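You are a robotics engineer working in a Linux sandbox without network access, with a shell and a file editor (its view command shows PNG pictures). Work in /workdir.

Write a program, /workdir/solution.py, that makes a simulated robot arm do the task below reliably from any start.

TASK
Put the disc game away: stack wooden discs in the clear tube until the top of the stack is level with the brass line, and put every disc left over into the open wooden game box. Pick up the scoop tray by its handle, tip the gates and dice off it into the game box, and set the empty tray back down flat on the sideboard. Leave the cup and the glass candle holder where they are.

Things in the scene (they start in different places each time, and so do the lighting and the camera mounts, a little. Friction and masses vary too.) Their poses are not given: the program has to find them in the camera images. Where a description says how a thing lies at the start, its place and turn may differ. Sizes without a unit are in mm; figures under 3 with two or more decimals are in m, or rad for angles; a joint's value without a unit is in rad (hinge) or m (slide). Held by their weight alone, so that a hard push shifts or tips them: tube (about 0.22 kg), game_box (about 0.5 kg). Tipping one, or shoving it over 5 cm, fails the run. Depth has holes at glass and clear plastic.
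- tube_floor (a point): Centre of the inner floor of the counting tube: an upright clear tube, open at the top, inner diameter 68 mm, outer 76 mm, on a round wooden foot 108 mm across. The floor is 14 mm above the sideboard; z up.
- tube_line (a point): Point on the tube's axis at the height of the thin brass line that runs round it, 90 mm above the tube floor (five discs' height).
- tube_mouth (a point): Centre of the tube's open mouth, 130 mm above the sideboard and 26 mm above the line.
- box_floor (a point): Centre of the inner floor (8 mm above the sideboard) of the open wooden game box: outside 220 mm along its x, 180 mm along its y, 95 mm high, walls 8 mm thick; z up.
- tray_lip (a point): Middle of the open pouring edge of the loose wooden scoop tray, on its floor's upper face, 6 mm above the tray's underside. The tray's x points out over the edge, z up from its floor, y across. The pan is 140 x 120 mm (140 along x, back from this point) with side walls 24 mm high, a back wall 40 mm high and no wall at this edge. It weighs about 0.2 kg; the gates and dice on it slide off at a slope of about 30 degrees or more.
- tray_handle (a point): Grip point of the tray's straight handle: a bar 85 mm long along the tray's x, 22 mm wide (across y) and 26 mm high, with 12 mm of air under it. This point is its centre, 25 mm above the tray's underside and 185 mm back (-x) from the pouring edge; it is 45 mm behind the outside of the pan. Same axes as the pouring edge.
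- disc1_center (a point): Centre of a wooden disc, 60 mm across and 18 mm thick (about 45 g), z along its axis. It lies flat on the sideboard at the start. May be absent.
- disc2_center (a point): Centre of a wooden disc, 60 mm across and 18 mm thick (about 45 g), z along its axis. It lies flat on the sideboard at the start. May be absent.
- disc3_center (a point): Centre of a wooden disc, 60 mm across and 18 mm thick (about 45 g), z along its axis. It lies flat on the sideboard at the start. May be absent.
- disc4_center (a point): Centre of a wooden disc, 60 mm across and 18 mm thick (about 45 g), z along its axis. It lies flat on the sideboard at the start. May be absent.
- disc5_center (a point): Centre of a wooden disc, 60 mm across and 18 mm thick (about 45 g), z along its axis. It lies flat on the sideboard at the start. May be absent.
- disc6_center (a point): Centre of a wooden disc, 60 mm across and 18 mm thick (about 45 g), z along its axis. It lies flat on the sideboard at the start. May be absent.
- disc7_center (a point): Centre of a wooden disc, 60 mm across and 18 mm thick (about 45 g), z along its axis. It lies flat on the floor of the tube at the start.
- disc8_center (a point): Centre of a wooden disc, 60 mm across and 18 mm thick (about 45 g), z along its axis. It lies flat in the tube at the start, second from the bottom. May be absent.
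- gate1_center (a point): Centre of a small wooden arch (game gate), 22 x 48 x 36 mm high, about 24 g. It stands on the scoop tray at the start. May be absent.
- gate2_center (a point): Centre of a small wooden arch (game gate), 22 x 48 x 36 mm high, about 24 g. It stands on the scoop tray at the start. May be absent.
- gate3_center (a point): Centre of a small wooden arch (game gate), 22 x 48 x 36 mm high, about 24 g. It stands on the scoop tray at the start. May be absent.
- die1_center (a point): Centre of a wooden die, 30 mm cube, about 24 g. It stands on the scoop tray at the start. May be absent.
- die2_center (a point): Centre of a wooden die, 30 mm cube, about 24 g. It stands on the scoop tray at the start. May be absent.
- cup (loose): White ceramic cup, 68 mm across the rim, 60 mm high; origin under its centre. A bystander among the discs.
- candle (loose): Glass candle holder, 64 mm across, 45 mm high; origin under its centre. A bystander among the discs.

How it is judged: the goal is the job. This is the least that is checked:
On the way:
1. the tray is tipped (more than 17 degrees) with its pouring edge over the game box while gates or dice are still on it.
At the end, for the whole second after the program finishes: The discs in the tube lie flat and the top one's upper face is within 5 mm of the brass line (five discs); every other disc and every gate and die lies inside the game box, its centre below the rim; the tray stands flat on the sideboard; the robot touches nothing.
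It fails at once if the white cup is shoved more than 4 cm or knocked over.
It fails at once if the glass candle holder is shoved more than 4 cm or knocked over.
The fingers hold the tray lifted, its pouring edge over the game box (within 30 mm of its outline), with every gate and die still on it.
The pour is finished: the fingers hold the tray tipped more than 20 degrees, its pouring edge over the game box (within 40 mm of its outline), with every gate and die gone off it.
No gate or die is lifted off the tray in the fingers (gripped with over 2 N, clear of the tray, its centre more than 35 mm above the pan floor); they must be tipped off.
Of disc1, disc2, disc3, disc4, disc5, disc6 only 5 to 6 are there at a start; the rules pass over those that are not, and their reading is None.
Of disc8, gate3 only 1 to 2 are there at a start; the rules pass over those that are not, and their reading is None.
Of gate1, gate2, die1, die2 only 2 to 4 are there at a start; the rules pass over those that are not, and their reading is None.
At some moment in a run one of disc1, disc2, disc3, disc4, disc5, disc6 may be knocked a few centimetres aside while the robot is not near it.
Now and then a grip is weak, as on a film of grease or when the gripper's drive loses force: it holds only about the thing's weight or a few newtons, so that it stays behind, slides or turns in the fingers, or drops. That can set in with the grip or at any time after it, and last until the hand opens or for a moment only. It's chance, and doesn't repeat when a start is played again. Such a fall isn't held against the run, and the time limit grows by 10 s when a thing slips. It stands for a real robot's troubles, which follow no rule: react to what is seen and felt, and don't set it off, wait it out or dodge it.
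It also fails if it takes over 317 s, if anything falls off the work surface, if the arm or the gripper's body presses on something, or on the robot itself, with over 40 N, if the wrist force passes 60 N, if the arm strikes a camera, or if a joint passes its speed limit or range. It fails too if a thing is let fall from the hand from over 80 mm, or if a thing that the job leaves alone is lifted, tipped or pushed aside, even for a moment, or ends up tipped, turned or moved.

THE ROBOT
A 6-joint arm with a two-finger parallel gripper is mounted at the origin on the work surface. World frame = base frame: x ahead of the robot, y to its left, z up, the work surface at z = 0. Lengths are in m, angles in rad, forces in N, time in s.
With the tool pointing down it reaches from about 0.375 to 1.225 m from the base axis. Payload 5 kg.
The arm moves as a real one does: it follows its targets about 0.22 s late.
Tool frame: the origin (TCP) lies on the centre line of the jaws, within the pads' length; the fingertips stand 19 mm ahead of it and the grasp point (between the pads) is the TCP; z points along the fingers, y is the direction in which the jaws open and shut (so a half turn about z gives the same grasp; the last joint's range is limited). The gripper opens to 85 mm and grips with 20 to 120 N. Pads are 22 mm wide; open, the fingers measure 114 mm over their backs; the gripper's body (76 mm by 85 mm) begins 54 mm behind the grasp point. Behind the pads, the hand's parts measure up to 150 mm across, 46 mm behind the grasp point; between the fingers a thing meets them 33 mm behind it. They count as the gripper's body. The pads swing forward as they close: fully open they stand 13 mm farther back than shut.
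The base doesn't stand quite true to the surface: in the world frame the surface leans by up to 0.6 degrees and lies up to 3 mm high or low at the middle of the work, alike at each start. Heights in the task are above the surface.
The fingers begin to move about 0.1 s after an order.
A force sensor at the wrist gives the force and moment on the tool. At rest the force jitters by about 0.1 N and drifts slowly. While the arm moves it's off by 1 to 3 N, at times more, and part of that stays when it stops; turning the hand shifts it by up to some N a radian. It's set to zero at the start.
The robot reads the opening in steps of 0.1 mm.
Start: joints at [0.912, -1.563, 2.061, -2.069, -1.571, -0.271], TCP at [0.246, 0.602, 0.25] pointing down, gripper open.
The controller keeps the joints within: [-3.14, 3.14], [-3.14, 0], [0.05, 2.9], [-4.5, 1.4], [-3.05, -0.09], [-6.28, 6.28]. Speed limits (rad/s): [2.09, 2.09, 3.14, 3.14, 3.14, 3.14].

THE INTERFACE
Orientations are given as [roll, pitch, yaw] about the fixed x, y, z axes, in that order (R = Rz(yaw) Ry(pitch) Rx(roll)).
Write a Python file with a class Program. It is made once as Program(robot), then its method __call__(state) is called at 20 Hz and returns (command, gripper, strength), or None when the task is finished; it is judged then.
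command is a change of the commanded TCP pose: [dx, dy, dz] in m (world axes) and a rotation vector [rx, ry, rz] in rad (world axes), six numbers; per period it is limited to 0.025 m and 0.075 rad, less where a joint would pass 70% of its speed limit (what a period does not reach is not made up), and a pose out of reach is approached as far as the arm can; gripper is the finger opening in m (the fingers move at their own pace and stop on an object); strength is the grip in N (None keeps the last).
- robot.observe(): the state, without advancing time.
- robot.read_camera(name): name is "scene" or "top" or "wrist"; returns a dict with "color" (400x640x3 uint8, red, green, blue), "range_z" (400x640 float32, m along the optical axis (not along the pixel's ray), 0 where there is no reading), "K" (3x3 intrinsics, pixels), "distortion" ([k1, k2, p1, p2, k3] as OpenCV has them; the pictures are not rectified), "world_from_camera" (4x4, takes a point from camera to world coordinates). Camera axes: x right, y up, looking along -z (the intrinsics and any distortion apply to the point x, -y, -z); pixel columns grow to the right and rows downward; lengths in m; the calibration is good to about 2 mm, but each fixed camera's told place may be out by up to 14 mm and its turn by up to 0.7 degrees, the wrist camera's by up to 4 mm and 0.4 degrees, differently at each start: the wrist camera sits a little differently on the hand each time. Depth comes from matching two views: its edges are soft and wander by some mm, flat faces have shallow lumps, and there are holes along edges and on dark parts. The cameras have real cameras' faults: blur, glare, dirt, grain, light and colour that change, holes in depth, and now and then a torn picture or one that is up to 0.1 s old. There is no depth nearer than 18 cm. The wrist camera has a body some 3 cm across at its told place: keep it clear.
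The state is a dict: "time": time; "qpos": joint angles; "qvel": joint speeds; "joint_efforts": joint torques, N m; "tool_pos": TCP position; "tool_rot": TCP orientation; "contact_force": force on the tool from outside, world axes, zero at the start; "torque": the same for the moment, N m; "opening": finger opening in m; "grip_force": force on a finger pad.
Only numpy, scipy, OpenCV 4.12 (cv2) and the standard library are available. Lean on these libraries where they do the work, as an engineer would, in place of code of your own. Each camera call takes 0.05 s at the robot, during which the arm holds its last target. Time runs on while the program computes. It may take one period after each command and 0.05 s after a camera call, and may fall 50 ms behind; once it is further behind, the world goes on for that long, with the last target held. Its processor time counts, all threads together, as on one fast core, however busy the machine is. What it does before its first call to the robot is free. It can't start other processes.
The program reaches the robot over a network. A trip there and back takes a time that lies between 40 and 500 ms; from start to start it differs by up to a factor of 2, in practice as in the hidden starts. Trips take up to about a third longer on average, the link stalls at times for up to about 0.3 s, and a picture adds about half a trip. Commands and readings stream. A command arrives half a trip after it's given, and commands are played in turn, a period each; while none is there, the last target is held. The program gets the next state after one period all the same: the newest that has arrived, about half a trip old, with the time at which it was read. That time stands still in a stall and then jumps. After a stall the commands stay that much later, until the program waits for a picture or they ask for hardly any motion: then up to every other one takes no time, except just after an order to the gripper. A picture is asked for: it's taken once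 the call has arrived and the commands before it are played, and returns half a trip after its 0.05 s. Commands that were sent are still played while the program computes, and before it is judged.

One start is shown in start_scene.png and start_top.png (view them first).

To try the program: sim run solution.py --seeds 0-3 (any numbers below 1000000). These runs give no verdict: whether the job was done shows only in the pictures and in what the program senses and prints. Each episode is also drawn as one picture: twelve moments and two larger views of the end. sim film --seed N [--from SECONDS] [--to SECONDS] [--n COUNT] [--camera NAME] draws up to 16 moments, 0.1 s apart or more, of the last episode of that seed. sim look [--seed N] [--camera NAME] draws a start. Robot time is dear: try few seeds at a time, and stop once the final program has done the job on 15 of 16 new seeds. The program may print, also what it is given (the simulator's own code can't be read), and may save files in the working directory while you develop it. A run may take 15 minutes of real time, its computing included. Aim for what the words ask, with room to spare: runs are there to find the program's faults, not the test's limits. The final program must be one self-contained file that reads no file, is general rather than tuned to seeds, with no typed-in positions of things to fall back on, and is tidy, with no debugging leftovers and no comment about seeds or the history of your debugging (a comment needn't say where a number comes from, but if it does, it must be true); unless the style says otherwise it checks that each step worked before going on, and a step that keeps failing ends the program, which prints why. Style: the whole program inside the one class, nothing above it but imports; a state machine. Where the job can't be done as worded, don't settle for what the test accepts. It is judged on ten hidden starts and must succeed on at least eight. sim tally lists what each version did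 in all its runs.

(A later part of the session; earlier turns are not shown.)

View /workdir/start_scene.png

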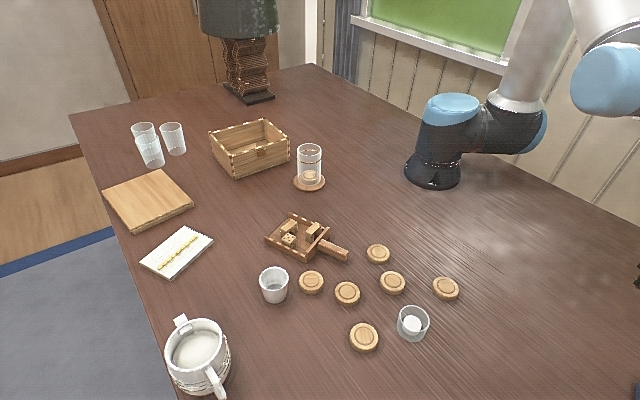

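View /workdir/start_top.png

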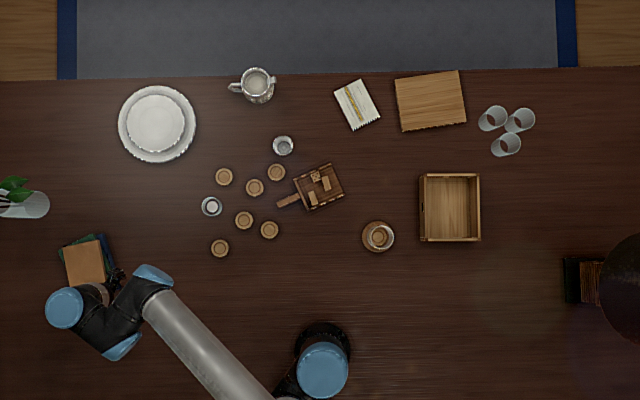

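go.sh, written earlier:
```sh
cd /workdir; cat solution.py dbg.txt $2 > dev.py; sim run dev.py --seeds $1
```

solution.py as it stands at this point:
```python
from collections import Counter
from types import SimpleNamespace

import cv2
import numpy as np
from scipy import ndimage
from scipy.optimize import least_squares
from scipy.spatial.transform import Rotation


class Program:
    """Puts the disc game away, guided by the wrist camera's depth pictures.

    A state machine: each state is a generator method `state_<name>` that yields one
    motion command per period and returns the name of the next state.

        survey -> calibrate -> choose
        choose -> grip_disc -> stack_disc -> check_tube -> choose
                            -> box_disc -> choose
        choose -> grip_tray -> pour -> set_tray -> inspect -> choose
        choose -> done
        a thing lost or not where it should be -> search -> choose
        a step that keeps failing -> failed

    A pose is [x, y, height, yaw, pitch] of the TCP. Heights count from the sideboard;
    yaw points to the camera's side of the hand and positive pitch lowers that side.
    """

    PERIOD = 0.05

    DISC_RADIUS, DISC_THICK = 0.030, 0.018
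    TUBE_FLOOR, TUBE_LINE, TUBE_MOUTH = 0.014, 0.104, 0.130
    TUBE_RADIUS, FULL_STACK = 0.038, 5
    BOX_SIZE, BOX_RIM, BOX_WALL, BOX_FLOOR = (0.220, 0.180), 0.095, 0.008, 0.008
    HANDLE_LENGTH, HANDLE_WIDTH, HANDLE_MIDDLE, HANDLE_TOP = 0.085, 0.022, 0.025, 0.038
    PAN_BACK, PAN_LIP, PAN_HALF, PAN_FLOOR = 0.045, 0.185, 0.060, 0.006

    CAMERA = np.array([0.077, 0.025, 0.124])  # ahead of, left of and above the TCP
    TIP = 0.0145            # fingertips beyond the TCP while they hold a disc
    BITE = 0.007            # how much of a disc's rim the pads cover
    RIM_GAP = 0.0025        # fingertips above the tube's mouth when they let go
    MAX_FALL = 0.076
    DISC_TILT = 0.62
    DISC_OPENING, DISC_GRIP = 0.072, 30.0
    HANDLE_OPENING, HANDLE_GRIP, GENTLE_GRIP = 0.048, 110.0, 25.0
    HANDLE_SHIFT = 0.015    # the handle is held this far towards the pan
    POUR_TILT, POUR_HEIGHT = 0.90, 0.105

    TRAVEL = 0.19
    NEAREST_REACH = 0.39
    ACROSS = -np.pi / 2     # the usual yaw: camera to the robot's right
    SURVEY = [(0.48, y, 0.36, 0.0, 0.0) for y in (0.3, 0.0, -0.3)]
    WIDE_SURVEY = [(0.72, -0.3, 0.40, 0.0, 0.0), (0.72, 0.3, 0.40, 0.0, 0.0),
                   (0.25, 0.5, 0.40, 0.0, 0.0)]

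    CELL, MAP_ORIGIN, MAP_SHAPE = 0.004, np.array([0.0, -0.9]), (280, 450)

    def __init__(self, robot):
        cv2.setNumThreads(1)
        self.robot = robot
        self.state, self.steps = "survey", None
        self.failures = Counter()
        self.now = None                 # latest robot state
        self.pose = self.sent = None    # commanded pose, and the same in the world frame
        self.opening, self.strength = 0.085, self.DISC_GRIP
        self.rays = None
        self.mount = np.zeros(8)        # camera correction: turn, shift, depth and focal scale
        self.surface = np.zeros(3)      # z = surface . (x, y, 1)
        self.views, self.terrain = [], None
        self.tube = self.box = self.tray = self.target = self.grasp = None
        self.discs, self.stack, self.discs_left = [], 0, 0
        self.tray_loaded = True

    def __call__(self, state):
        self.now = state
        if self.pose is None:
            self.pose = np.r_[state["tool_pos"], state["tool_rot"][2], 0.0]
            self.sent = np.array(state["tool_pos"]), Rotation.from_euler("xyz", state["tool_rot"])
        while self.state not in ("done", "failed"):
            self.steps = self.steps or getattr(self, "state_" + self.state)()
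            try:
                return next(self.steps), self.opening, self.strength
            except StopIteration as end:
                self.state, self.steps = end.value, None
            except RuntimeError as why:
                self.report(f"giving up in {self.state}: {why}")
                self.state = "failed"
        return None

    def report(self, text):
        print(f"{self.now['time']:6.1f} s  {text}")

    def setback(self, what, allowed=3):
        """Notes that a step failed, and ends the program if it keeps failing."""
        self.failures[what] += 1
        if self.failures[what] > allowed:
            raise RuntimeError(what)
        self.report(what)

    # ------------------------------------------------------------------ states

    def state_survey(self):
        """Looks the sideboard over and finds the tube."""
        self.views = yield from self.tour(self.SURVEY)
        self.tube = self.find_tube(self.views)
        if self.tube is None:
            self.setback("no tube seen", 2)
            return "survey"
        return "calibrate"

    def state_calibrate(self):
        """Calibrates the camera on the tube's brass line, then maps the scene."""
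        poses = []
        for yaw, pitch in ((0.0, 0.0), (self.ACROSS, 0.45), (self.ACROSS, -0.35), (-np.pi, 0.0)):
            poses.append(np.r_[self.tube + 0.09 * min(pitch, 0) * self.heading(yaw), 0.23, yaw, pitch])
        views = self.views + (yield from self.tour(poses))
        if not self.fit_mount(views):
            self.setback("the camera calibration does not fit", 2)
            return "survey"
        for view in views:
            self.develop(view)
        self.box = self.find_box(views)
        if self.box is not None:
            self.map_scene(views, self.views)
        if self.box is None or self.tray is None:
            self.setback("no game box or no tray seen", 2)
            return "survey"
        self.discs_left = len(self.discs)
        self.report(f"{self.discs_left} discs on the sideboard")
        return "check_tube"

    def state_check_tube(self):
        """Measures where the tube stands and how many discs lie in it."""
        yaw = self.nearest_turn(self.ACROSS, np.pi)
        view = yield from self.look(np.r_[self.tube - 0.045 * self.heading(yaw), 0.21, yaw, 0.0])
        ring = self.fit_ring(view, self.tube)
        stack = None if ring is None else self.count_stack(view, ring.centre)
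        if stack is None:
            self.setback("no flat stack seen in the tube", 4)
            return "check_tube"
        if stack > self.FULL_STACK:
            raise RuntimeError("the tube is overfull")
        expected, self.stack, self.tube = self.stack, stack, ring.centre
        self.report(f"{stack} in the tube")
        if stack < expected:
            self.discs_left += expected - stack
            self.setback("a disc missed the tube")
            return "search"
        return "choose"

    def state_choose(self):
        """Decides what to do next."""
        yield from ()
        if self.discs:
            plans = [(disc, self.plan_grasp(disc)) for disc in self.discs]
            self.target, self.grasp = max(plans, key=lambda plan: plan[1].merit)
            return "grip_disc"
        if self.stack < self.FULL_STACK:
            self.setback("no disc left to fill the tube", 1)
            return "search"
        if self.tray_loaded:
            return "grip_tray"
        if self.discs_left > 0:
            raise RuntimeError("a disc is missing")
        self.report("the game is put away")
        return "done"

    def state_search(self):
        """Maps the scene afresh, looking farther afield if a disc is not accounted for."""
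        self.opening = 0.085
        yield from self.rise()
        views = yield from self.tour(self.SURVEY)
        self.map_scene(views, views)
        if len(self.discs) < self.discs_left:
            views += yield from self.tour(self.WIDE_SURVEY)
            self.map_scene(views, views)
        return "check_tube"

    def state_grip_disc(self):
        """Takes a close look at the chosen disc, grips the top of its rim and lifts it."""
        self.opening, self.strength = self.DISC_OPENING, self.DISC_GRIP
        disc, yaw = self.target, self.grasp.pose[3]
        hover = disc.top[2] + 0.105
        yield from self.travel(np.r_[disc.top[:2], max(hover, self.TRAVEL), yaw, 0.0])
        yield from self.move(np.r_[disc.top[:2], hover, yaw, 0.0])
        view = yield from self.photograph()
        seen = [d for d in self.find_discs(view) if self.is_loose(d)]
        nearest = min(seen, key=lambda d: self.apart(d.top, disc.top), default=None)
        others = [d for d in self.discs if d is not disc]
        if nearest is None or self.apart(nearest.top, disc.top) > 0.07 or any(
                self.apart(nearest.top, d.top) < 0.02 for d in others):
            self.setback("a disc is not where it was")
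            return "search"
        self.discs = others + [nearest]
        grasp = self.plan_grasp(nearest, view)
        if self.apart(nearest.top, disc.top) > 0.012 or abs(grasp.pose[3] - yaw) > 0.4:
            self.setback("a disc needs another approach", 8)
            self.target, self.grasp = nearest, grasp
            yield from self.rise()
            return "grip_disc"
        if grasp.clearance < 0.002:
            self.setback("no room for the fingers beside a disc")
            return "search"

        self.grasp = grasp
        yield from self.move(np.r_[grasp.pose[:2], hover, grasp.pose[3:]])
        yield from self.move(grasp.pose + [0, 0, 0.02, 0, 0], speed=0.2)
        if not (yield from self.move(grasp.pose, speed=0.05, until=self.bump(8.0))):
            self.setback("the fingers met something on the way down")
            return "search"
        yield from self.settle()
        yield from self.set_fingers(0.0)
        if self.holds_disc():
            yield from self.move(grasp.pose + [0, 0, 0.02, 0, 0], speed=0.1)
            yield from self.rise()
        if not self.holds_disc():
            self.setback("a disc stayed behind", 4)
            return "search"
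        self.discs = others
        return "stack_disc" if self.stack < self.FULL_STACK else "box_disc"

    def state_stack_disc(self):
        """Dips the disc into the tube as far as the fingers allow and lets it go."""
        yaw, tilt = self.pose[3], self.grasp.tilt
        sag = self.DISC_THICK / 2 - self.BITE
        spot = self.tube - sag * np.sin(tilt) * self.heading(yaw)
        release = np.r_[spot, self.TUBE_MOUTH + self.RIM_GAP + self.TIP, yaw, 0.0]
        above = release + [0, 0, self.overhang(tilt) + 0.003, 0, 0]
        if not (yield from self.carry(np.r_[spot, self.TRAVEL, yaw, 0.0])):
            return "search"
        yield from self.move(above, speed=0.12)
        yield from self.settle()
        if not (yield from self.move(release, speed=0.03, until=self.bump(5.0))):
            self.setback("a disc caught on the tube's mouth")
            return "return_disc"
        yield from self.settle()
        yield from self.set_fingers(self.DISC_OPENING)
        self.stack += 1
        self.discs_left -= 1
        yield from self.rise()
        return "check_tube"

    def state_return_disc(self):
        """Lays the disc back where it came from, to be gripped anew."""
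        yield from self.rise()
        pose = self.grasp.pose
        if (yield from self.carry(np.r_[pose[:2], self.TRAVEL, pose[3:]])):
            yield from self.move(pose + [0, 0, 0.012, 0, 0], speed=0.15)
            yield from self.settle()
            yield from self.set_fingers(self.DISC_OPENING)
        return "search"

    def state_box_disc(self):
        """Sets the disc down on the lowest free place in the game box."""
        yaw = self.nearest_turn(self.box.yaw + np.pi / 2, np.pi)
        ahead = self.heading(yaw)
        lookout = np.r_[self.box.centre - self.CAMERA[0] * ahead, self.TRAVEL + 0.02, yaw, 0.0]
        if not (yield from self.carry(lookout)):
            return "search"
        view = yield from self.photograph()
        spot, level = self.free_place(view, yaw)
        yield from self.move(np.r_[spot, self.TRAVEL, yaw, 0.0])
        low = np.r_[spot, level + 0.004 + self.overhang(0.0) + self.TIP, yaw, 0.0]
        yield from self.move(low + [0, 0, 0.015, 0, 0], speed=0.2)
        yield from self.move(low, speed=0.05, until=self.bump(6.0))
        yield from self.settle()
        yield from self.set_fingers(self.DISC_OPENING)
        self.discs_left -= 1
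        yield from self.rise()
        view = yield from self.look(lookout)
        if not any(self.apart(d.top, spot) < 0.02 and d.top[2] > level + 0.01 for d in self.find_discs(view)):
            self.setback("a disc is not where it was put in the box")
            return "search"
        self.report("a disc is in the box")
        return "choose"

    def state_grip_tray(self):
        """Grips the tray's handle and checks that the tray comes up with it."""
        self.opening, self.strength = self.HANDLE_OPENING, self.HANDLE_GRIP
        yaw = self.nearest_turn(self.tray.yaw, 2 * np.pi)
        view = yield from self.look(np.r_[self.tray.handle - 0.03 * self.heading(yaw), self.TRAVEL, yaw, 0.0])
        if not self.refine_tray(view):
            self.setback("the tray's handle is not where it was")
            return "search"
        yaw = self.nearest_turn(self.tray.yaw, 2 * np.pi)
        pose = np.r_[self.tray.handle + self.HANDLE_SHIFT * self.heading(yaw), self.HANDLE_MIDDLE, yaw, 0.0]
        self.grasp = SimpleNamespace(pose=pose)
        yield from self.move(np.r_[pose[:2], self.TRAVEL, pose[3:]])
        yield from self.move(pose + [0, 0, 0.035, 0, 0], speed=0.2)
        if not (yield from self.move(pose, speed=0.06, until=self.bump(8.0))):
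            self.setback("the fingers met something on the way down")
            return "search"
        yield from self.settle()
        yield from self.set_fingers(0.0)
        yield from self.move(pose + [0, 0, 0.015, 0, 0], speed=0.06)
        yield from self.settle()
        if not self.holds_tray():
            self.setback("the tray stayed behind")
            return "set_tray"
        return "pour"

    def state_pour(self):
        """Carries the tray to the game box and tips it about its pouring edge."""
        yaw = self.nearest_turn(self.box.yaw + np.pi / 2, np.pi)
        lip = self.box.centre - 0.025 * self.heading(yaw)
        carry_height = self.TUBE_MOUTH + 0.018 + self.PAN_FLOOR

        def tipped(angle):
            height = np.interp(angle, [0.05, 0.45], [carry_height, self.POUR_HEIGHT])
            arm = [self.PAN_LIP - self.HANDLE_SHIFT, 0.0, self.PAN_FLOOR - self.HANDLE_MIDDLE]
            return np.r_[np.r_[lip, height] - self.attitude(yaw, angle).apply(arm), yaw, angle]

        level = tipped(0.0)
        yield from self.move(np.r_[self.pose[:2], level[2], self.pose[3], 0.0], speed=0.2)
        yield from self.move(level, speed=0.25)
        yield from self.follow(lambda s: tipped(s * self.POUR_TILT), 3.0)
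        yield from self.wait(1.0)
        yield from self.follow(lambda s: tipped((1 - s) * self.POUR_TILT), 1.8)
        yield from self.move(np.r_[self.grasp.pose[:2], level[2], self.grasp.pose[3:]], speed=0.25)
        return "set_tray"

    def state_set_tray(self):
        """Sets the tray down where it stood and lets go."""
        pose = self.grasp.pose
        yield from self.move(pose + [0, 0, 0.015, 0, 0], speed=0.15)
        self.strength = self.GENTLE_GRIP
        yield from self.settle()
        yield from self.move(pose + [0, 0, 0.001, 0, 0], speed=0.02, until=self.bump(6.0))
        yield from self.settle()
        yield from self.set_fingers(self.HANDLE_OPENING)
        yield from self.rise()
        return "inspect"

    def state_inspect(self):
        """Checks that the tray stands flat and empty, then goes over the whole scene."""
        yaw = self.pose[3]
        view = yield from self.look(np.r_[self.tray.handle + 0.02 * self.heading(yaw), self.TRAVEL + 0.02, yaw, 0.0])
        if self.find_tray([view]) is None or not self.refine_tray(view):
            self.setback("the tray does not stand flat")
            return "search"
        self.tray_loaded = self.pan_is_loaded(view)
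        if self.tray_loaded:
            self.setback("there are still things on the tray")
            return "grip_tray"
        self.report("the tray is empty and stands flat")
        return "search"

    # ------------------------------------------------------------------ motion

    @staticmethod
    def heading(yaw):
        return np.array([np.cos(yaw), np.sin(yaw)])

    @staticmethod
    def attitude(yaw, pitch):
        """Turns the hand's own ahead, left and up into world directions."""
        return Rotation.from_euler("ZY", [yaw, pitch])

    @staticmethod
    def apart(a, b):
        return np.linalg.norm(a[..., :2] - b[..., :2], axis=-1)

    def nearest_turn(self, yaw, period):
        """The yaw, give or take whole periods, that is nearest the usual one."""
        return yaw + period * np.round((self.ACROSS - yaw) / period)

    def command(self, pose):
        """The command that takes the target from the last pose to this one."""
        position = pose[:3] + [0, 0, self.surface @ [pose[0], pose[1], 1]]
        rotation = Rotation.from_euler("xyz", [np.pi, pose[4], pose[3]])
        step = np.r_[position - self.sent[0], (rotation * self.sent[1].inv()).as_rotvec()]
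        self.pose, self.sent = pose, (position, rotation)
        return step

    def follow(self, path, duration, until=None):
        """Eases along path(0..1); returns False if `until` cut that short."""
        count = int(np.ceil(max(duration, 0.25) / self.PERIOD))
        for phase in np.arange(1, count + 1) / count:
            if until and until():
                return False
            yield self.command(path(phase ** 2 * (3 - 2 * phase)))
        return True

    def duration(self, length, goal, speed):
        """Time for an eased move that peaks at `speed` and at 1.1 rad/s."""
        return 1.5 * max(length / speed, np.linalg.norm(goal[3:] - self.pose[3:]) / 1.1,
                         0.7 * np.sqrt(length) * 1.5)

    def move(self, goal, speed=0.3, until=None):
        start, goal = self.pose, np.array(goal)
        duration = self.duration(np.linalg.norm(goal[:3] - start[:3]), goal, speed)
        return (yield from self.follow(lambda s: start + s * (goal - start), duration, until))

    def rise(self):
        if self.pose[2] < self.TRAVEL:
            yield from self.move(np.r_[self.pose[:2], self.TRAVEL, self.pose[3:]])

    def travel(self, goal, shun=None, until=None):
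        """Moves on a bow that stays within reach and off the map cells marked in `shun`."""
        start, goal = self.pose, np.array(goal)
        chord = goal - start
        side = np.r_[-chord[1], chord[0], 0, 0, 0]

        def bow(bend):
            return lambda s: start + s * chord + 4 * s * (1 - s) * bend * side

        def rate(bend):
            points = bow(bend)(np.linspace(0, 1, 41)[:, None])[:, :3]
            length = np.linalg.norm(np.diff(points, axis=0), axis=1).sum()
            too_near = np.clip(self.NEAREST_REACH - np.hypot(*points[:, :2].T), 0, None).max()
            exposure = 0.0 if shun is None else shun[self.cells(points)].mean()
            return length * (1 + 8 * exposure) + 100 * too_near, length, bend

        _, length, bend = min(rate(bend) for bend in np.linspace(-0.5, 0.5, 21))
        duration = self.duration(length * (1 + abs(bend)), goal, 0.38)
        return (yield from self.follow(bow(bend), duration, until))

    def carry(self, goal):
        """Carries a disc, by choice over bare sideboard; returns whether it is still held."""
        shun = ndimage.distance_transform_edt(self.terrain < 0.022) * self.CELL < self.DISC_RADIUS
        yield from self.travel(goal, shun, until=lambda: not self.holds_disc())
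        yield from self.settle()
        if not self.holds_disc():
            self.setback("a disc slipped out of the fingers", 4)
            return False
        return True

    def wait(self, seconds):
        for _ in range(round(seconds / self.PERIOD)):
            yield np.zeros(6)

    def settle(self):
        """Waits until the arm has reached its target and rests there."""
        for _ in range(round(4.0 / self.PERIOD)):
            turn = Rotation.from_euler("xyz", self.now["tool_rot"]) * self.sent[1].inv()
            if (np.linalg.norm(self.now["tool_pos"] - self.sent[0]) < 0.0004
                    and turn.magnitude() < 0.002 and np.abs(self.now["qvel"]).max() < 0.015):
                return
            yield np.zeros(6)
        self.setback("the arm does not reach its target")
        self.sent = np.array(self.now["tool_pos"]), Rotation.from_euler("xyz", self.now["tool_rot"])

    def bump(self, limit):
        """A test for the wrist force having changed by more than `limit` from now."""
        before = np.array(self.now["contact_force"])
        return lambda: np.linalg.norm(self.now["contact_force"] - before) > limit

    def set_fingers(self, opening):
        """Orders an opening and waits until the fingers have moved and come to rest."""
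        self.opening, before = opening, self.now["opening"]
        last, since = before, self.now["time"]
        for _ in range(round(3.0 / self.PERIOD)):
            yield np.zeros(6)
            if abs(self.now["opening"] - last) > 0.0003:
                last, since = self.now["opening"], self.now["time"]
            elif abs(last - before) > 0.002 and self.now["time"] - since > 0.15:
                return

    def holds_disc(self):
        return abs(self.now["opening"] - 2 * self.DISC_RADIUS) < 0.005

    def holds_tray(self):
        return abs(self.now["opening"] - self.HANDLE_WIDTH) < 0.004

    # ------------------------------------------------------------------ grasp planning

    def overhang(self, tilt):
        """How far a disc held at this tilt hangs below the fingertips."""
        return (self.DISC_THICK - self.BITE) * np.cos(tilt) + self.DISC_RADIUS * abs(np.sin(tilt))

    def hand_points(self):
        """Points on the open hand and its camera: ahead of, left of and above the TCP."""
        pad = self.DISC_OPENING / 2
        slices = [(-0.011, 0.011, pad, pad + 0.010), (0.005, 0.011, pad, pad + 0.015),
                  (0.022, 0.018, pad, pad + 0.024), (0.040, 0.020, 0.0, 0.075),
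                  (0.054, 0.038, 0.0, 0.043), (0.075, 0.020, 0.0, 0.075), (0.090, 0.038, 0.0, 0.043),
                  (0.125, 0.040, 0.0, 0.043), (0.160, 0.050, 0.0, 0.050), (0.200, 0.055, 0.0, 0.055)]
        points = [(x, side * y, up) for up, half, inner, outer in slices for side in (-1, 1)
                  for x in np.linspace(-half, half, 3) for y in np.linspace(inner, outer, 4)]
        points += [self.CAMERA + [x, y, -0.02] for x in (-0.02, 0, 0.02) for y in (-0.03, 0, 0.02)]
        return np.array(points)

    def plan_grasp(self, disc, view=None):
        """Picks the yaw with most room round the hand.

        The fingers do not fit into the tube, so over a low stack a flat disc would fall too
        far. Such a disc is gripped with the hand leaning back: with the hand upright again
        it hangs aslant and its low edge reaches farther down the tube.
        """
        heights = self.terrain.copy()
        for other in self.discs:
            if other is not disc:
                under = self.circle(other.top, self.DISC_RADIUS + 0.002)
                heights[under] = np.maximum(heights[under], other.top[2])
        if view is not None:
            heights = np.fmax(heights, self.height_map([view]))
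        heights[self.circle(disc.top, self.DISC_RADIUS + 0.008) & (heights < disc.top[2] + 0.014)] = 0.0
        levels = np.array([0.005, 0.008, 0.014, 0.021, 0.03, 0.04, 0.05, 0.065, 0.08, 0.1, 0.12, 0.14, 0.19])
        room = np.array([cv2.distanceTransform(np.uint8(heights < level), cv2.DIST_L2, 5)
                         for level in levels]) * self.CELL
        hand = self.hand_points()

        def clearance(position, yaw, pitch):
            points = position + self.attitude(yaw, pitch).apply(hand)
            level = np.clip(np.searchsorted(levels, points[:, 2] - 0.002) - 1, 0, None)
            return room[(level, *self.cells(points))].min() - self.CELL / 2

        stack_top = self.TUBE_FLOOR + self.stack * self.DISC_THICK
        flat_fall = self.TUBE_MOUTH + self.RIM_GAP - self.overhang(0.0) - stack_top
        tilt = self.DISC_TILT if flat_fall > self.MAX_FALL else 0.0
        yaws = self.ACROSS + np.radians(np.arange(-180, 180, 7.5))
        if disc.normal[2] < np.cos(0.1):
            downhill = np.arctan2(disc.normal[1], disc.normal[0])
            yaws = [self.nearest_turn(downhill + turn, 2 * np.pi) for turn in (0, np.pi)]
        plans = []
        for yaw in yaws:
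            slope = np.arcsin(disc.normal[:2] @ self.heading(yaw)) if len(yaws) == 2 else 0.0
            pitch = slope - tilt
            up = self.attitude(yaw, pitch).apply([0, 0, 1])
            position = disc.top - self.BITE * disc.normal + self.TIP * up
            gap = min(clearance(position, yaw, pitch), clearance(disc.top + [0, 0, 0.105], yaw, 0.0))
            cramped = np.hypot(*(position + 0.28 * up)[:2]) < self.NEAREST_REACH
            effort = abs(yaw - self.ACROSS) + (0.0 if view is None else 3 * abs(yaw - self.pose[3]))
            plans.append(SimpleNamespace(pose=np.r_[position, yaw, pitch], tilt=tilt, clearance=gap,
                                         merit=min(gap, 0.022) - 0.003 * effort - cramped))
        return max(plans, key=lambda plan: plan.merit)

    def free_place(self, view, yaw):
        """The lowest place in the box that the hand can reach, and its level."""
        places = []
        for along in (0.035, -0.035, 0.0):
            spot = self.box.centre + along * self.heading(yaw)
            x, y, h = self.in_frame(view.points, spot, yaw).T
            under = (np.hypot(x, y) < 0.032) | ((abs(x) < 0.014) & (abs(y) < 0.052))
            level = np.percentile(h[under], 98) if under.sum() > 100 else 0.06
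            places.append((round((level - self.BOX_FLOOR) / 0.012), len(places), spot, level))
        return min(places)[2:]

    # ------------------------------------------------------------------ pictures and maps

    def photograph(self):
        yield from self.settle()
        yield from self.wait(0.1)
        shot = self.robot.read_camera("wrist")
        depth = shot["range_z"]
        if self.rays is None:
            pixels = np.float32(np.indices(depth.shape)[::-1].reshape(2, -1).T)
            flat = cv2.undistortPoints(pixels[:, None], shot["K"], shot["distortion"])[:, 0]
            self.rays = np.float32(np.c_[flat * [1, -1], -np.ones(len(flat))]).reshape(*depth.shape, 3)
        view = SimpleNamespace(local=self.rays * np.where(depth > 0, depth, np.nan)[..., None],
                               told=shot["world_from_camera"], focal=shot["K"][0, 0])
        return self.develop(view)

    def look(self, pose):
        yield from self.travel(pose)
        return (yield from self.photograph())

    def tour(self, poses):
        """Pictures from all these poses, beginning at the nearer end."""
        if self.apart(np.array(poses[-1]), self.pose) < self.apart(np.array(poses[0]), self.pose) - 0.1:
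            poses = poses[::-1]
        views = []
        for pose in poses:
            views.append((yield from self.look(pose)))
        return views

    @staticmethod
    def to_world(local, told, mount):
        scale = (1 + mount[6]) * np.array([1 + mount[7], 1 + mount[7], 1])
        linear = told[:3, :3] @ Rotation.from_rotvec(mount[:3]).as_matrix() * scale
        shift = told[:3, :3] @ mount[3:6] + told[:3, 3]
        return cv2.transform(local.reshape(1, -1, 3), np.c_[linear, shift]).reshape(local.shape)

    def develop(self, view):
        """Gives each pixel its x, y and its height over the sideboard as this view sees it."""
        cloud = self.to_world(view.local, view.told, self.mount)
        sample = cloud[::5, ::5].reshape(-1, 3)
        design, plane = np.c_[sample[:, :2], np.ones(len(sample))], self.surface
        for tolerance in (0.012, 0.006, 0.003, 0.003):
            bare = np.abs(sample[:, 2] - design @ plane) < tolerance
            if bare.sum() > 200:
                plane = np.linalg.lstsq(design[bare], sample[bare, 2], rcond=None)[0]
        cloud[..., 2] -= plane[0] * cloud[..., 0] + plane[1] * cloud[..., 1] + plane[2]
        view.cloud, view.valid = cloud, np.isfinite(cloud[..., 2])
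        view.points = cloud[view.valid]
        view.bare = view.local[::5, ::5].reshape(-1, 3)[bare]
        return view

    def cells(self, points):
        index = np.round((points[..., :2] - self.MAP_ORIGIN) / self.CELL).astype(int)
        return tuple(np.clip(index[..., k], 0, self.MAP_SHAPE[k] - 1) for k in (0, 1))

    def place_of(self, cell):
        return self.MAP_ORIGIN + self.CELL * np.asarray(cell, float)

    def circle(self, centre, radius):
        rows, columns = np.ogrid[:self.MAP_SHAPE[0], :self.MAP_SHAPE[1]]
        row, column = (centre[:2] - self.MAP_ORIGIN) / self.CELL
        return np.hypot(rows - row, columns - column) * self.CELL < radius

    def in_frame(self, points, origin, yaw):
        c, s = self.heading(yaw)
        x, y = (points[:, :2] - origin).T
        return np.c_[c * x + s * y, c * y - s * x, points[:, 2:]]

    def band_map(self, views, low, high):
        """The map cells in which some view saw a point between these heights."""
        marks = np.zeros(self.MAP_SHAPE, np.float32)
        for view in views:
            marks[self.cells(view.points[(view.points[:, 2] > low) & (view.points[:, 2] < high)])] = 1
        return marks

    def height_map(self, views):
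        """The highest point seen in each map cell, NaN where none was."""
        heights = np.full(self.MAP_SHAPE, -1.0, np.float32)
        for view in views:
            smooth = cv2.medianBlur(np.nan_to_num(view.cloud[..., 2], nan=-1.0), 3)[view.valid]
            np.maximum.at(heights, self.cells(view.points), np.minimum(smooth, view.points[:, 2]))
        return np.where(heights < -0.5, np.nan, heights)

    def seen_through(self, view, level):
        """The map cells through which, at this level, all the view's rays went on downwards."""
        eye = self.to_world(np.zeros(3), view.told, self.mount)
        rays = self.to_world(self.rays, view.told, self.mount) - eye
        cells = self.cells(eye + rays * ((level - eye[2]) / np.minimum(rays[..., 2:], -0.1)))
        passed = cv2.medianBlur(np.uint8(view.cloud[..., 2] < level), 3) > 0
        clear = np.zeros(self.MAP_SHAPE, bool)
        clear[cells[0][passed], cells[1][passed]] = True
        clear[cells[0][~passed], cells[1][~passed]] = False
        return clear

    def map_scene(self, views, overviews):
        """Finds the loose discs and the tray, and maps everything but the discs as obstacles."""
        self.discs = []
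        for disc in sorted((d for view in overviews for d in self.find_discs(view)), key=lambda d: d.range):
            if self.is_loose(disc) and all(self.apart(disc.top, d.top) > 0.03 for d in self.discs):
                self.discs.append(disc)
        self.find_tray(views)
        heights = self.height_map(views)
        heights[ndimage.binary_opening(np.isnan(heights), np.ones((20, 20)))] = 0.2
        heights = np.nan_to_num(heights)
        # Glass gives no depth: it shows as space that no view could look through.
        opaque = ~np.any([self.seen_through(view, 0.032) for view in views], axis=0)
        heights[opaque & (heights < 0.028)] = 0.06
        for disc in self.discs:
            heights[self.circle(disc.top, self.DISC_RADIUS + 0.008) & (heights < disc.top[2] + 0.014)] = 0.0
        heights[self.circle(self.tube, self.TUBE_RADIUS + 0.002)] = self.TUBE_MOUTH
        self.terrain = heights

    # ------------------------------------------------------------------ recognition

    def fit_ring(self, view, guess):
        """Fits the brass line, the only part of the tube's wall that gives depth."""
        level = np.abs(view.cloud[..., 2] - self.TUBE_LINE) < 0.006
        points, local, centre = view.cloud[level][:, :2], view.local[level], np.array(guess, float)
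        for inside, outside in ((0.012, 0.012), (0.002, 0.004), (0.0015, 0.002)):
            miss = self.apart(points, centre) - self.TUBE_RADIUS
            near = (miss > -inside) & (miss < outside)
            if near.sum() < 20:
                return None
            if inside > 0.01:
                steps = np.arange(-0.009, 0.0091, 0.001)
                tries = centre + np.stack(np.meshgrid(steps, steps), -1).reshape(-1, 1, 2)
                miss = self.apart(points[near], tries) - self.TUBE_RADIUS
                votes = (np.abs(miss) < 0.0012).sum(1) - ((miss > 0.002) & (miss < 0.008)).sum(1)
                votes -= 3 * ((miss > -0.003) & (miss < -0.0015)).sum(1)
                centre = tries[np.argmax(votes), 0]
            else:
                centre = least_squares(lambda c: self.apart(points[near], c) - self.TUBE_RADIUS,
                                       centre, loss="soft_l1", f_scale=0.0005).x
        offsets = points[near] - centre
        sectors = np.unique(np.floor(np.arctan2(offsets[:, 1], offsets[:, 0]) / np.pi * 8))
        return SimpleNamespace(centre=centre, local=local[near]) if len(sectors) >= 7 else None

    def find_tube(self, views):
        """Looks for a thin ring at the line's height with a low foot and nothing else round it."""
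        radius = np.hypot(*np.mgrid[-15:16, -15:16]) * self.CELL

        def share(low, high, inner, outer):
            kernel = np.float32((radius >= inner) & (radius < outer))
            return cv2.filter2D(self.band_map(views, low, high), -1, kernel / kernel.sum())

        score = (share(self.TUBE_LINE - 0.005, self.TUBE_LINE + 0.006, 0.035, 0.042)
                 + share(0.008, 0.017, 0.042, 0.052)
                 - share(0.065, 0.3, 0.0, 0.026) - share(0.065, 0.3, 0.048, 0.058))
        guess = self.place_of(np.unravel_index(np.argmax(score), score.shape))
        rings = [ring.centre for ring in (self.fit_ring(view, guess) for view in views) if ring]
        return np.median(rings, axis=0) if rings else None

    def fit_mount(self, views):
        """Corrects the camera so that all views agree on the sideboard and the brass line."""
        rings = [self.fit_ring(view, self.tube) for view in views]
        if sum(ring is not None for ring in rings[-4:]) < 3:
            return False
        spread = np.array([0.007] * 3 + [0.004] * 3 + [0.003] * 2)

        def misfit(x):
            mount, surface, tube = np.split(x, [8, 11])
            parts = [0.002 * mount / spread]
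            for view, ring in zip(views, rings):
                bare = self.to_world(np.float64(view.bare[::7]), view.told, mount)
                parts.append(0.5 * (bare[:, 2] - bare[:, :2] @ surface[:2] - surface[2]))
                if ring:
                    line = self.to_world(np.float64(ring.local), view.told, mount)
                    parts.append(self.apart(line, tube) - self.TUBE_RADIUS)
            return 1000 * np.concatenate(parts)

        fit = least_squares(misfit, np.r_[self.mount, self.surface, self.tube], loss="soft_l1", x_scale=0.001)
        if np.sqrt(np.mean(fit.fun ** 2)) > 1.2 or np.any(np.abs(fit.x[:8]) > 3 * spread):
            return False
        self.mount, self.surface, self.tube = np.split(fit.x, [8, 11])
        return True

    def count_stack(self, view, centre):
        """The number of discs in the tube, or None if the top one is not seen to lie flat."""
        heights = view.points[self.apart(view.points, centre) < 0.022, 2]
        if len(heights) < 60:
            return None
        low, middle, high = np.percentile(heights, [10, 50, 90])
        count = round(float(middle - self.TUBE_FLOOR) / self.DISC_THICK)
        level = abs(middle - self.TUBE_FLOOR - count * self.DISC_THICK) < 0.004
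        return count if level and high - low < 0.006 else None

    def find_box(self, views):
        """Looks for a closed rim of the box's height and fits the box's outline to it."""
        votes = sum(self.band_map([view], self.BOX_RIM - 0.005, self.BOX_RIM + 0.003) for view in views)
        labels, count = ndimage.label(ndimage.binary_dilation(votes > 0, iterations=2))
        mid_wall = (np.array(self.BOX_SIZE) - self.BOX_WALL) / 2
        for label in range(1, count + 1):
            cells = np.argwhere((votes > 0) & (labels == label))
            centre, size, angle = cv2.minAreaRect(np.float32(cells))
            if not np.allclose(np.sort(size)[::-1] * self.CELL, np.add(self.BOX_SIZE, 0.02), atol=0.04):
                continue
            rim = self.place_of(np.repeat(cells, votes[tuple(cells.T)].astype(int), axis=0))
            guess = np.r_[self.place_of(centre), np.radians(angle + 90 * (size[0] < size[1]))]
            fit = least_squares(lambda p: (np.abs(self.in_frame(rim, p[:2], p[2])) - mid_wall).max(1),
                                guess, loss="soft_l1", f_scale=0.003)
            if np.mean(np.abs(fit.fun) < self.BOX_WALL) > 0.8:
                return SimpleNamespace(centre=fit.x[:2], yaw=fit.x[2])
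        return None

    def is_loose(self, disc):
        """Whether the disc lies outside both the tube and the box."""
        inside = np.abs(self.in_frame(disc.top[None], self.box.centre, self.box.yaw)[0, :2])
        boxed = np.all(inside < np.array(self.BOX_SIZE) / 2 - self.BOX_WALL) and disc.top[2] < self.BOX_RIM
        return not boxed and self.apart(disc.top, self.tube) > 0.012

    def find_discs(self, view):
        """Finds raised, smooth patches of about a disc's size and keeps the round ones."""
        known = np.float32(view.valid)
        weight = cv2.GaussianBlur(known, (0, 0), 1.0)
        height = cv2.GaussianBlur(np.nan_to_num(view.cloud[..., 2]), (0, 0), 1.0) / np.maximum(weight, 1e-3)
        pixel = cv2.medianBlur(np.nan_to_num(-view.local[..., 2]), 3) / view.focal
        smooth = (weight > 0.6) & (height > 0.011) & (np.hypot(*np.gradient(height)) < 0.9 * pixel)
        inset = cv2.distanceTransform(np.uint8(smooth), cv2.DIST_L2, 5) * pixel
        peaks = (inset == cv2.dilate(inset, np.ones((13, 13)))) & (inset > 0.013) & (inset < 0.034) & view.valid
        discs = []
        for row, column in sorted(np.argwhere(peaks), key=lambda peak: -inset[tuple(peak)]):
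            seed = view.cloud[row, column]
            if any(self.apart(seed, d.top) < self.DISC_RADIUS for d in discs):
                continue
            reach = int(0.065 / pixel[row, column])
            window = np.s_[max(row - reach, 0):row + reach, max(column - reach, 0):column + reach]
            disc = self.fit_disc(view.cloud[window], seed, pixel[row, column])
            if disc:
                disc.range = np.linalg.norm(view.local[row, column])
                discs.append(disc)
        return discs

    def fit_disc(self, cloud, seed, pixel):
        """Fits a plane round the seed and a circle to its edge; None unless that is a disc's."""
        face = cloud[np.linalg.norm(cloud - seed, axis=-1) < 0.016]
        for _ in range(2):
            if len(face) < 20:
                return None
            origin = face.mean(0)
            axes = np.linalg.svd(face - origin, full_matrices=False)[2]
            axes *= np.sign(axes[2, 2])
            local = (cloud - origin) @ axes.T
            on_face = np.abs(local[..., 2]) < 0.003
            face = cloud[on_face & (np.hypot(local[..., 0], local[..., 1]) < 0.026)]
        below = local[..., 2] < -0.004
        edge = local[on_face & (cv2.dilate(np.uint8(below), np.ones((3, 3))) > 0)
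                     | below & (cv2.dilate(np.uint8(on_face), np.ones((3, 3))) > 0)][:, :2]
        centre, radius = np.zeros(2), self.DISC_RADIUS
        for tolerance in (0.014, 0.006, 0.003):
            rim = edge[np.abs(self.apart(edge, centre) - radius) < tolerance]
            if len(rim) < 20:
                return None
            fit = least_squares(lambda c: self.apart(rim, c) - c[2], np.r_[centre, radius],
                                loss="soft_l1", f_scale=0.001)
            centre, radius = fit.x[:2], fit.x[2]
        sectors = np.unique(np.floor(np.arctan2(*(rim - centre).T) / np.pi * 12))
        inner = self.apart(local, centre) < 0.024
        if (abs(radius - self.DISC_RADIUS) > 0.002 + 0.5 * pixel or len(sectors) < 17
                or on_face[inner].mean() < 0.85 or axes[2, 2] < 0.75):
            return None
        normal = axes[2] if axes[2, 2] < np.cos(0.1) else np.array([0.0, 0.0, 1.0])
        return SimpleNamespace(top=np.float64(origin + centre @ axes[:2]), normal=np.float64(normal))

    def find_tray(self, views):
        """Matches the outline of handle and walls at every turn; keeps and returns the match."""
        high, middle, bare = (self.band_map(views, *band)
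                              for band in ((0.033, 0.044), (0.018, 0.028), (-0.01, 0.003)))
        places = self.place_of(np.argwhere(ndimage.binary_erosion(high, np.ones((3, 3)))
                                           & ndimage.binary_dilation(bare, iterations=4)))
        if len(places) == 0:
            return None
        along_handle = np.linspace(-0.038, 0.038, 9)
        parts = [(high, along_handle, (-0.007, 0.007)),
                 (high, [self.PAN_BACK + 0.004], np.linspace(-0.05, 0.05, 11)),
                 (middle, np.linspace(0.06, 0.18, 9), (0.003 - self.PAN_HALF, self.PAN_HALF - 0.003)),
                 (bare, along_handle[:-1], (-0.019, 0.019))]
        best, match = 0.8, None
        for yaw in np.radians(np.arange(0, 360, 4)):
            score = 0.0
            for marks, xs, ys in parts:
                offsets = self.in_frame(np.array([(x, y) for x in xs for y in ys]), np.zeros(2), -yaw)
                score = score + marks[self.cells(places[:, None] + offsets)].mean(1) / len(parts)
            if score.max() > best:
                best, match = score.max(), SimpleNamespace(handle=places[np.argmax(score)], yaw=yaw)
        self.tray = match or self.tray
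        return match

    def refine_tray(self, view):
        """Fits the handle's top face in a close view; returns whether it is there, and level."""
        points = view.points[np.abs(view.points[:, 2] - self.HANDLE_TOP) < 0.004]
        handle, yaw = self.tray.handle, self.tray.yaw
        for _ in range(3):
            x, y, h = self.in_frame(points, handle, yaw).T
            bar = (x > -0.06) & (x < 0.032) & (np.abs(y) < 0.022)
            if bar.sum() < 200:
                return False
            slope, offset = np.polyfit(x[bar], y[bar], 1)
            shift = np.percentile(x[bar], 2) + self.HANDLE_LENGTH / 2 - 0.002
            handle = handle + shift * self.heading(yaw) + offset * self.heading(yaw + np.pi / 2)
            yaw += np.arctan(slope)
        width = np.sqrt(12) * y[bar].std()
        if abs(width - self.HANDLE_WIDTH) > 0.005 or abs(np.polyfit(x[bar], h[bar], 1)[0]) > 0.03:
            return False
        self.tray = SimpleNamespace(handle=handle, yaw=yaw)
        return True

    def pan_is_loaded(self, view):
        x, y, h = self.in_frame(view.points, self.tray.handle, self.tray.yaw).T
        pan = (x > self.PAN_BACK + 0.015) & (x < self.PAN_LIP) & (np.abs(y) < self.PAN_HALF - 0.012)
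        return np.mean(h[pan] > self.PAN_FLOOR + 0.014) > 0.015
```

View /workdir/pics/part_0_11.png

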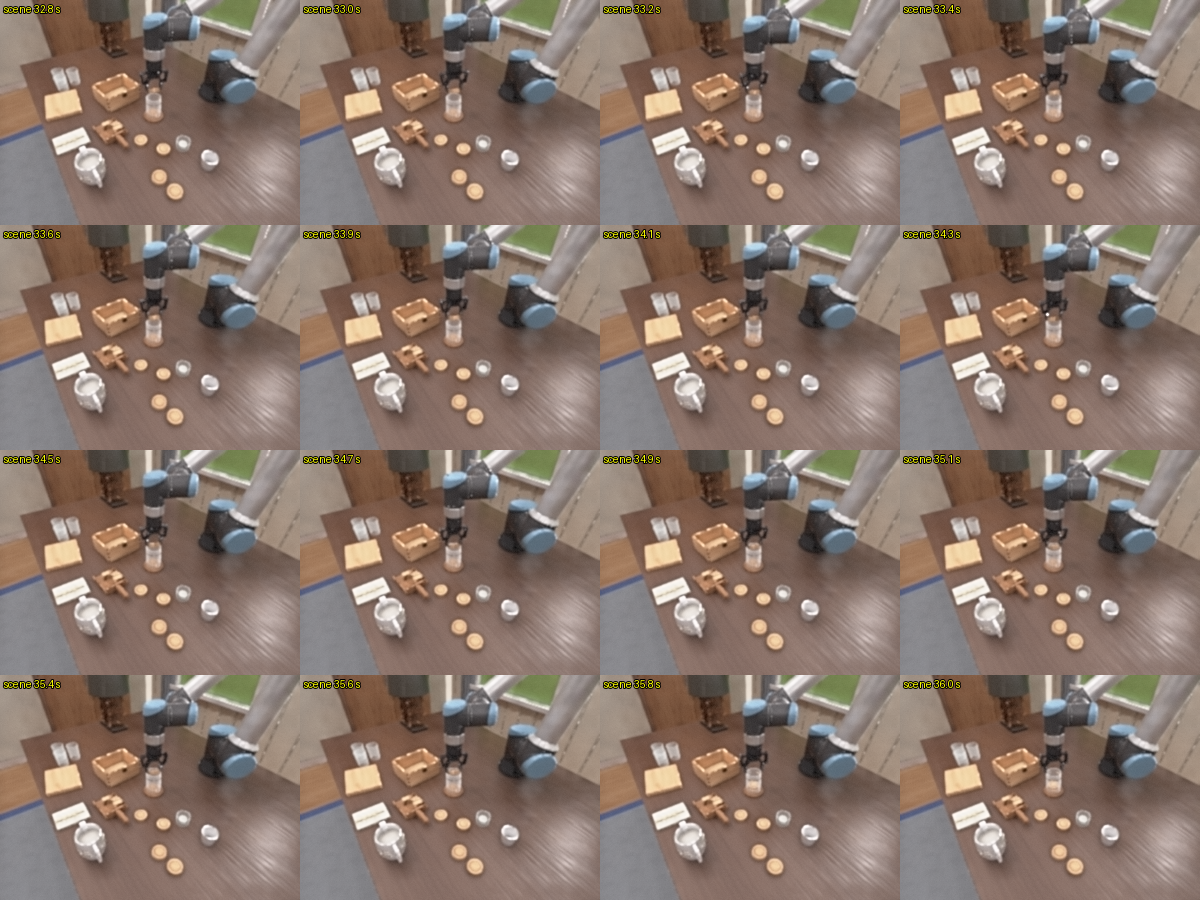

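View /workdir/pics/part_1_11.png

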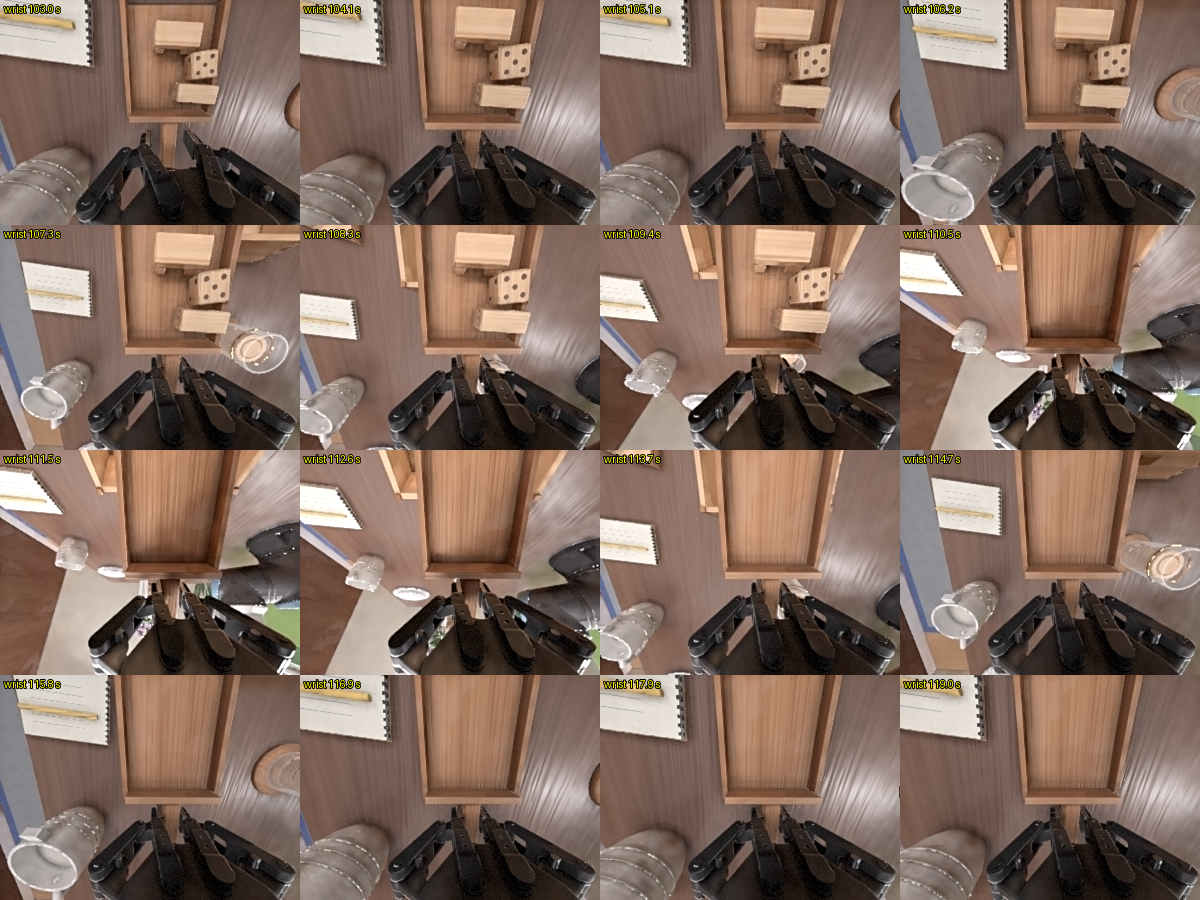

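```bash
cd /workdir; cat > ed.py <<'E'
s=open('/workdir/solution.py').read()
def rep(a,b):
    global s
    assert s.count(a)==1,(s.count(a),a)
    s=s.replace(a,b)
def between(a,b,new):
    global s
    i=s.index(a);j=s.index(b,i);s=s[:i]+new+s[j:]
def save(): open('/workdir/solution.py','w').write(s)
E
python3 - <<'E'
from ed import *
rep('''        self.strength = self.GENTLE_GRIP
        yield from self.settle()
''','''        yield from self.settle()
        self.opening, self.strength = self.now["opening"] + 0.001, self.GENTLE_GRIP
        yield from self.wait(0.5)
''')
rep('''        yield from self.settle()
        yield from self.set_fingers(0.0)
        yield from self.move(pose + [0, 0, 0.015, 0, 0], speed=0.06)
        yield from self.settle()
        if not self.holds_tray():
''','''        yield from self.settle()
        self.grasp.tare = yield from self.weigh()
        yield from self.set_fingers(0.0)
        yield from self.move(pose + [0, 0, 0.015, 0, 0], speed=0.06)
        yield from self.settle()
        if not self.holds_tray() or (yield from self.weigh()) - self.grasp.tare < self.TRAY_MOMENT:
''')
rep('''    def holds_disc(self):''','''    def weigh(self):
        """The moment that pulls the camera's side of the hand down, averaged briefly."""
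        moments = []
        for _ in range(4):
            yield np.zeros(6)
            moments.append(self.now["torque"][:2] @ self.heading(self.pose[3] + np.pi / 2))
        return np.mean(moments)

    def holds_disc(self):''')
rep('''    POUR_TILT,''','''    TRAY_MOMENT = 0.06      # N m; a tray that hangs level in the fingers gives more
    POUR_TILT,''')
save()
E
cat > x1.txt <<'E'
_sf=Sol.set_fingers
def sf(s,o):
    if o>0.07 and s.state=='stack_disc' and s.stack<=2:
        s.robot.read_camera('wrist'); s.robot.read_camera('scene')
    yield from _sf(s,o)
Sol.set_fingers=sf
E
time bash go.sh 3-6 x1.txt
```

```text
seed 3: ran (191.82 s, 3.81 s of it while the program computed)
  peaks (forces smoothed over 0.04 s; joint_speed as a share of its limit): {'wrist_N': 12.07, 'joint_speed': 0.46}
  printed:
    TAG 1
      17.7 s  6 discs on the sideboard
       mount [ 3.  -5.3  5.5 -0.9 -1.  -3.9  1.2  2.9] surf [ 6.77 -2.87 -7.1 ] z(.4,0)=-4.39 tube [ 0.4185 -0.1529] namespace(centre=array([ 0.58550153, -0.30058569]), yaw=np.float64(3.094783465711368)) namespace(handle=array([0.552, 0.076]), yaw=np.float64(5.026548245743669))
      22.0 s  2 in the tube
      29.3 s  a disc stayed behind
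      40.1 s  2 in the tube
       47.2 stack_disc [ 0.542  0.271  0.026 -1.571  0.   ] clr 0.032 open 0.0582 tube [ 0.4182 -0.1528]
      54.3 s  3 in the tube
       61.1 stack_disc [ 0.619  0.167  0.026 -1.571  0.   ] clr 0.024 open 0.0592 tube [ 0.4184 -0.1528]
      69.4 s  4 in the tube
       77.6 stack_disc [ 0.512  0.472  0.026 -1.571  0.   ] clr 0.065 open 0.0582 tube [ 0.4183 -0.1528]
      85.2 s  5 in the tube
       92.0 box_disc [ 0.448  0.176  0.026 -1.571  0.   ] clr 0.040 open 0.0582 tube [ 0.4183 -0.1528]
     102.3 s  a disc is in the box
     110.3 s  a disc stayed behind
     121.3 s  5 in the tube
       128.5 box_disc [ 0.375  0.332  0.026 -1.571  0.   ] clr 0.024 open 0.0582 tube [ 0.4184 -0.1529]
     139.2 s  a disc is in the box
       147.0 box_disc [ 0.634  0.334  0.026 -1.963  0.   ] clr 0.002 open 0.0582 tube [ 0.4184 -0.1529]
     156.1 s  a disc is in the box
     179.1 s  the tray is empty and stands flat
     190.1 s  5 in the tube
     190.1 s  the game is put away
seed 4: ran (138.3 s, 3.04 s of it while the program computed)
  peaks (forces smoothed over 0.04 s; joint_speed as a share of its limit): {'wrist_N': 10.06, 'joint_speed': 0.46}
  printed:
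    TAG 2
      19.1 s  5 discs on the sideboard
       mount [ 2.9 -2.5  1.6 -0.4 -2.8  1.  -0.5  2.4] surf [ 6.66 -2.91 -7.04] z(.4,0)=-4.38 tube [0.4485 0.0115] namespace(centre=array([ 0.44314776, -0.39187249]), yaw=np.float64(0.07768775372916968)) namespace(handle=array([ 0.544, -0.032]), yaw=np.float64(5.096361415823442))
      24.0 s  1 in the tube
       31.4 stack_disc [ 0.626  0.238  0.023 -1.963 -0.62 ] clr 0.019 open 0.0581 tube [0.4483 0.0119]
      39.3 s  2 in the tube
       46.1 stack_disc [ 0.453  0.274  0.026 -1.571  0.   ] clr 0.027 open 0.0582 tube [0.4486 0.0122]
      53.8 s  3 in the tube
       60.7 stack_disc [ 0.551  0.15   0.026 -2.356  0.   ] clr 0.027 open 0.0582 tube [0.4485 0.0122]
      67.4 s  4 in the tube
       74.2 stack_disc [ 0.69   0.104  0.026 -2.356  0.   ] clr 0.023 open 0.0582 tube [0.4485 0.0122]
      81.6 s  5 in the tube
       88.3 box_disc [ 0.544  0.343  0.026 -1.963  0.   ] clr 0.015 open 0.0582 tube [0.4486 0.0122]
     101.0 s  a disc is in the box
     124.9 s  the tray is empty and stands flat
     136.5 s  5 in the tube
     136.5 s  the game is put away
seed 5: stopped at 0.00 s: the program stopped with an error, or used up its computing time (0.0 s)
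  peaks (forces smoothed over 0.04 s; joint_speed as a share of its limit): {'wrist_N': 0.0, 'joint_speed': 0.0}
  printed:
    Traceback (most recent call last):
      File "/workdir/dev.py", line 866, in __init__
        s.tag=len(os.listdir('/workdir/r')); os.mkdir('/workdir/r/%d'%s.tag); print('TAG',s.tag)
                                             ~~~~~~~~^^^^^^^^^^^^^^^^^^^^^^^
    FileExistsError: [Errno 17] File exists: '/workdir/r/1'
seed 6: ran (153.47 s, 2.92 s of it while the program computed)
  peaks (forces smoothed over 0.04 s; joint_speed as a share of its limit): {'wrist_N': 12.07, 'joint_speed': 0.42}
  printed:
    TAG 3
      17.4 s  5 discs on the sideboard
       mount [ 2.9 -4.3  4.6 -1.7 -0.3 -5.   1.   1.8] surf [ 6.95 -2.95 -7.23] z(.4,0)=-4.45 tube [ 0.4965 -0.2471] namespace(centre=array([ 0.54719098, -0.44367521]), yaw=np.float64(0.11306186221593349)) namespace(handle=array([0.556, 0.02 ]), yaw=np.float64(4.956735075663896))
      21.9 s  2 in the tube
       28.9 stack_disc [ 0.672  0.08   0.026 -1.571  0.   ] clr 0.024 open 0.0595 tube [ 0.4964 -0.247 ]
      37.1 s  3 in the tube
      40.1 s  a disc needs another approach
      42.6 s  no room for the fingers beside a disc
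      54.5 s  3 in the tube
       61.4 stack_disc [ 0.531  0.24   0.026 -1.963  0.   ] clr 0.024 open 0.0582 tube [ 0.4964 -0.2469]
      68.5 s  4 in the tube
       75.7 stack_disc [ 0.44   0.212  0.026 -1.571  0.   ] clr 0.069 open 0.0582 tube [ 0.4963 -0.2469]
      82.7 s  5 in the tube
       89.9 box_disc [ 0.645  0.304  0.026 -1.047  0.   ] clr 0.024 open 0.0582 tube [ 0.4963 -0.247 ]
      99.9 s  a disc is in the box
       107.7 box_disc [ 0.659  0.233  0.026 -2.618  0.   ] clr 0.006 open 0.0582 tube [ 0.4963 -0.247 ]
     116.9 s  a disc is in the box
     140.9 s  the tray is empty and stands flat
     151.8 s  5 in the tube
     151.8 s  the game is put away
seed 3 drawn, picture: /workdir/pics/film_20_3.png
seed 4 drawn, picture: /workdir/pics/film_20_4.png
seed 6 drawn, picture: /workdir/pics/film_20_6.png
4 run

real	5m27.630s
user	0m0.033s
sys	0m0.031s
```

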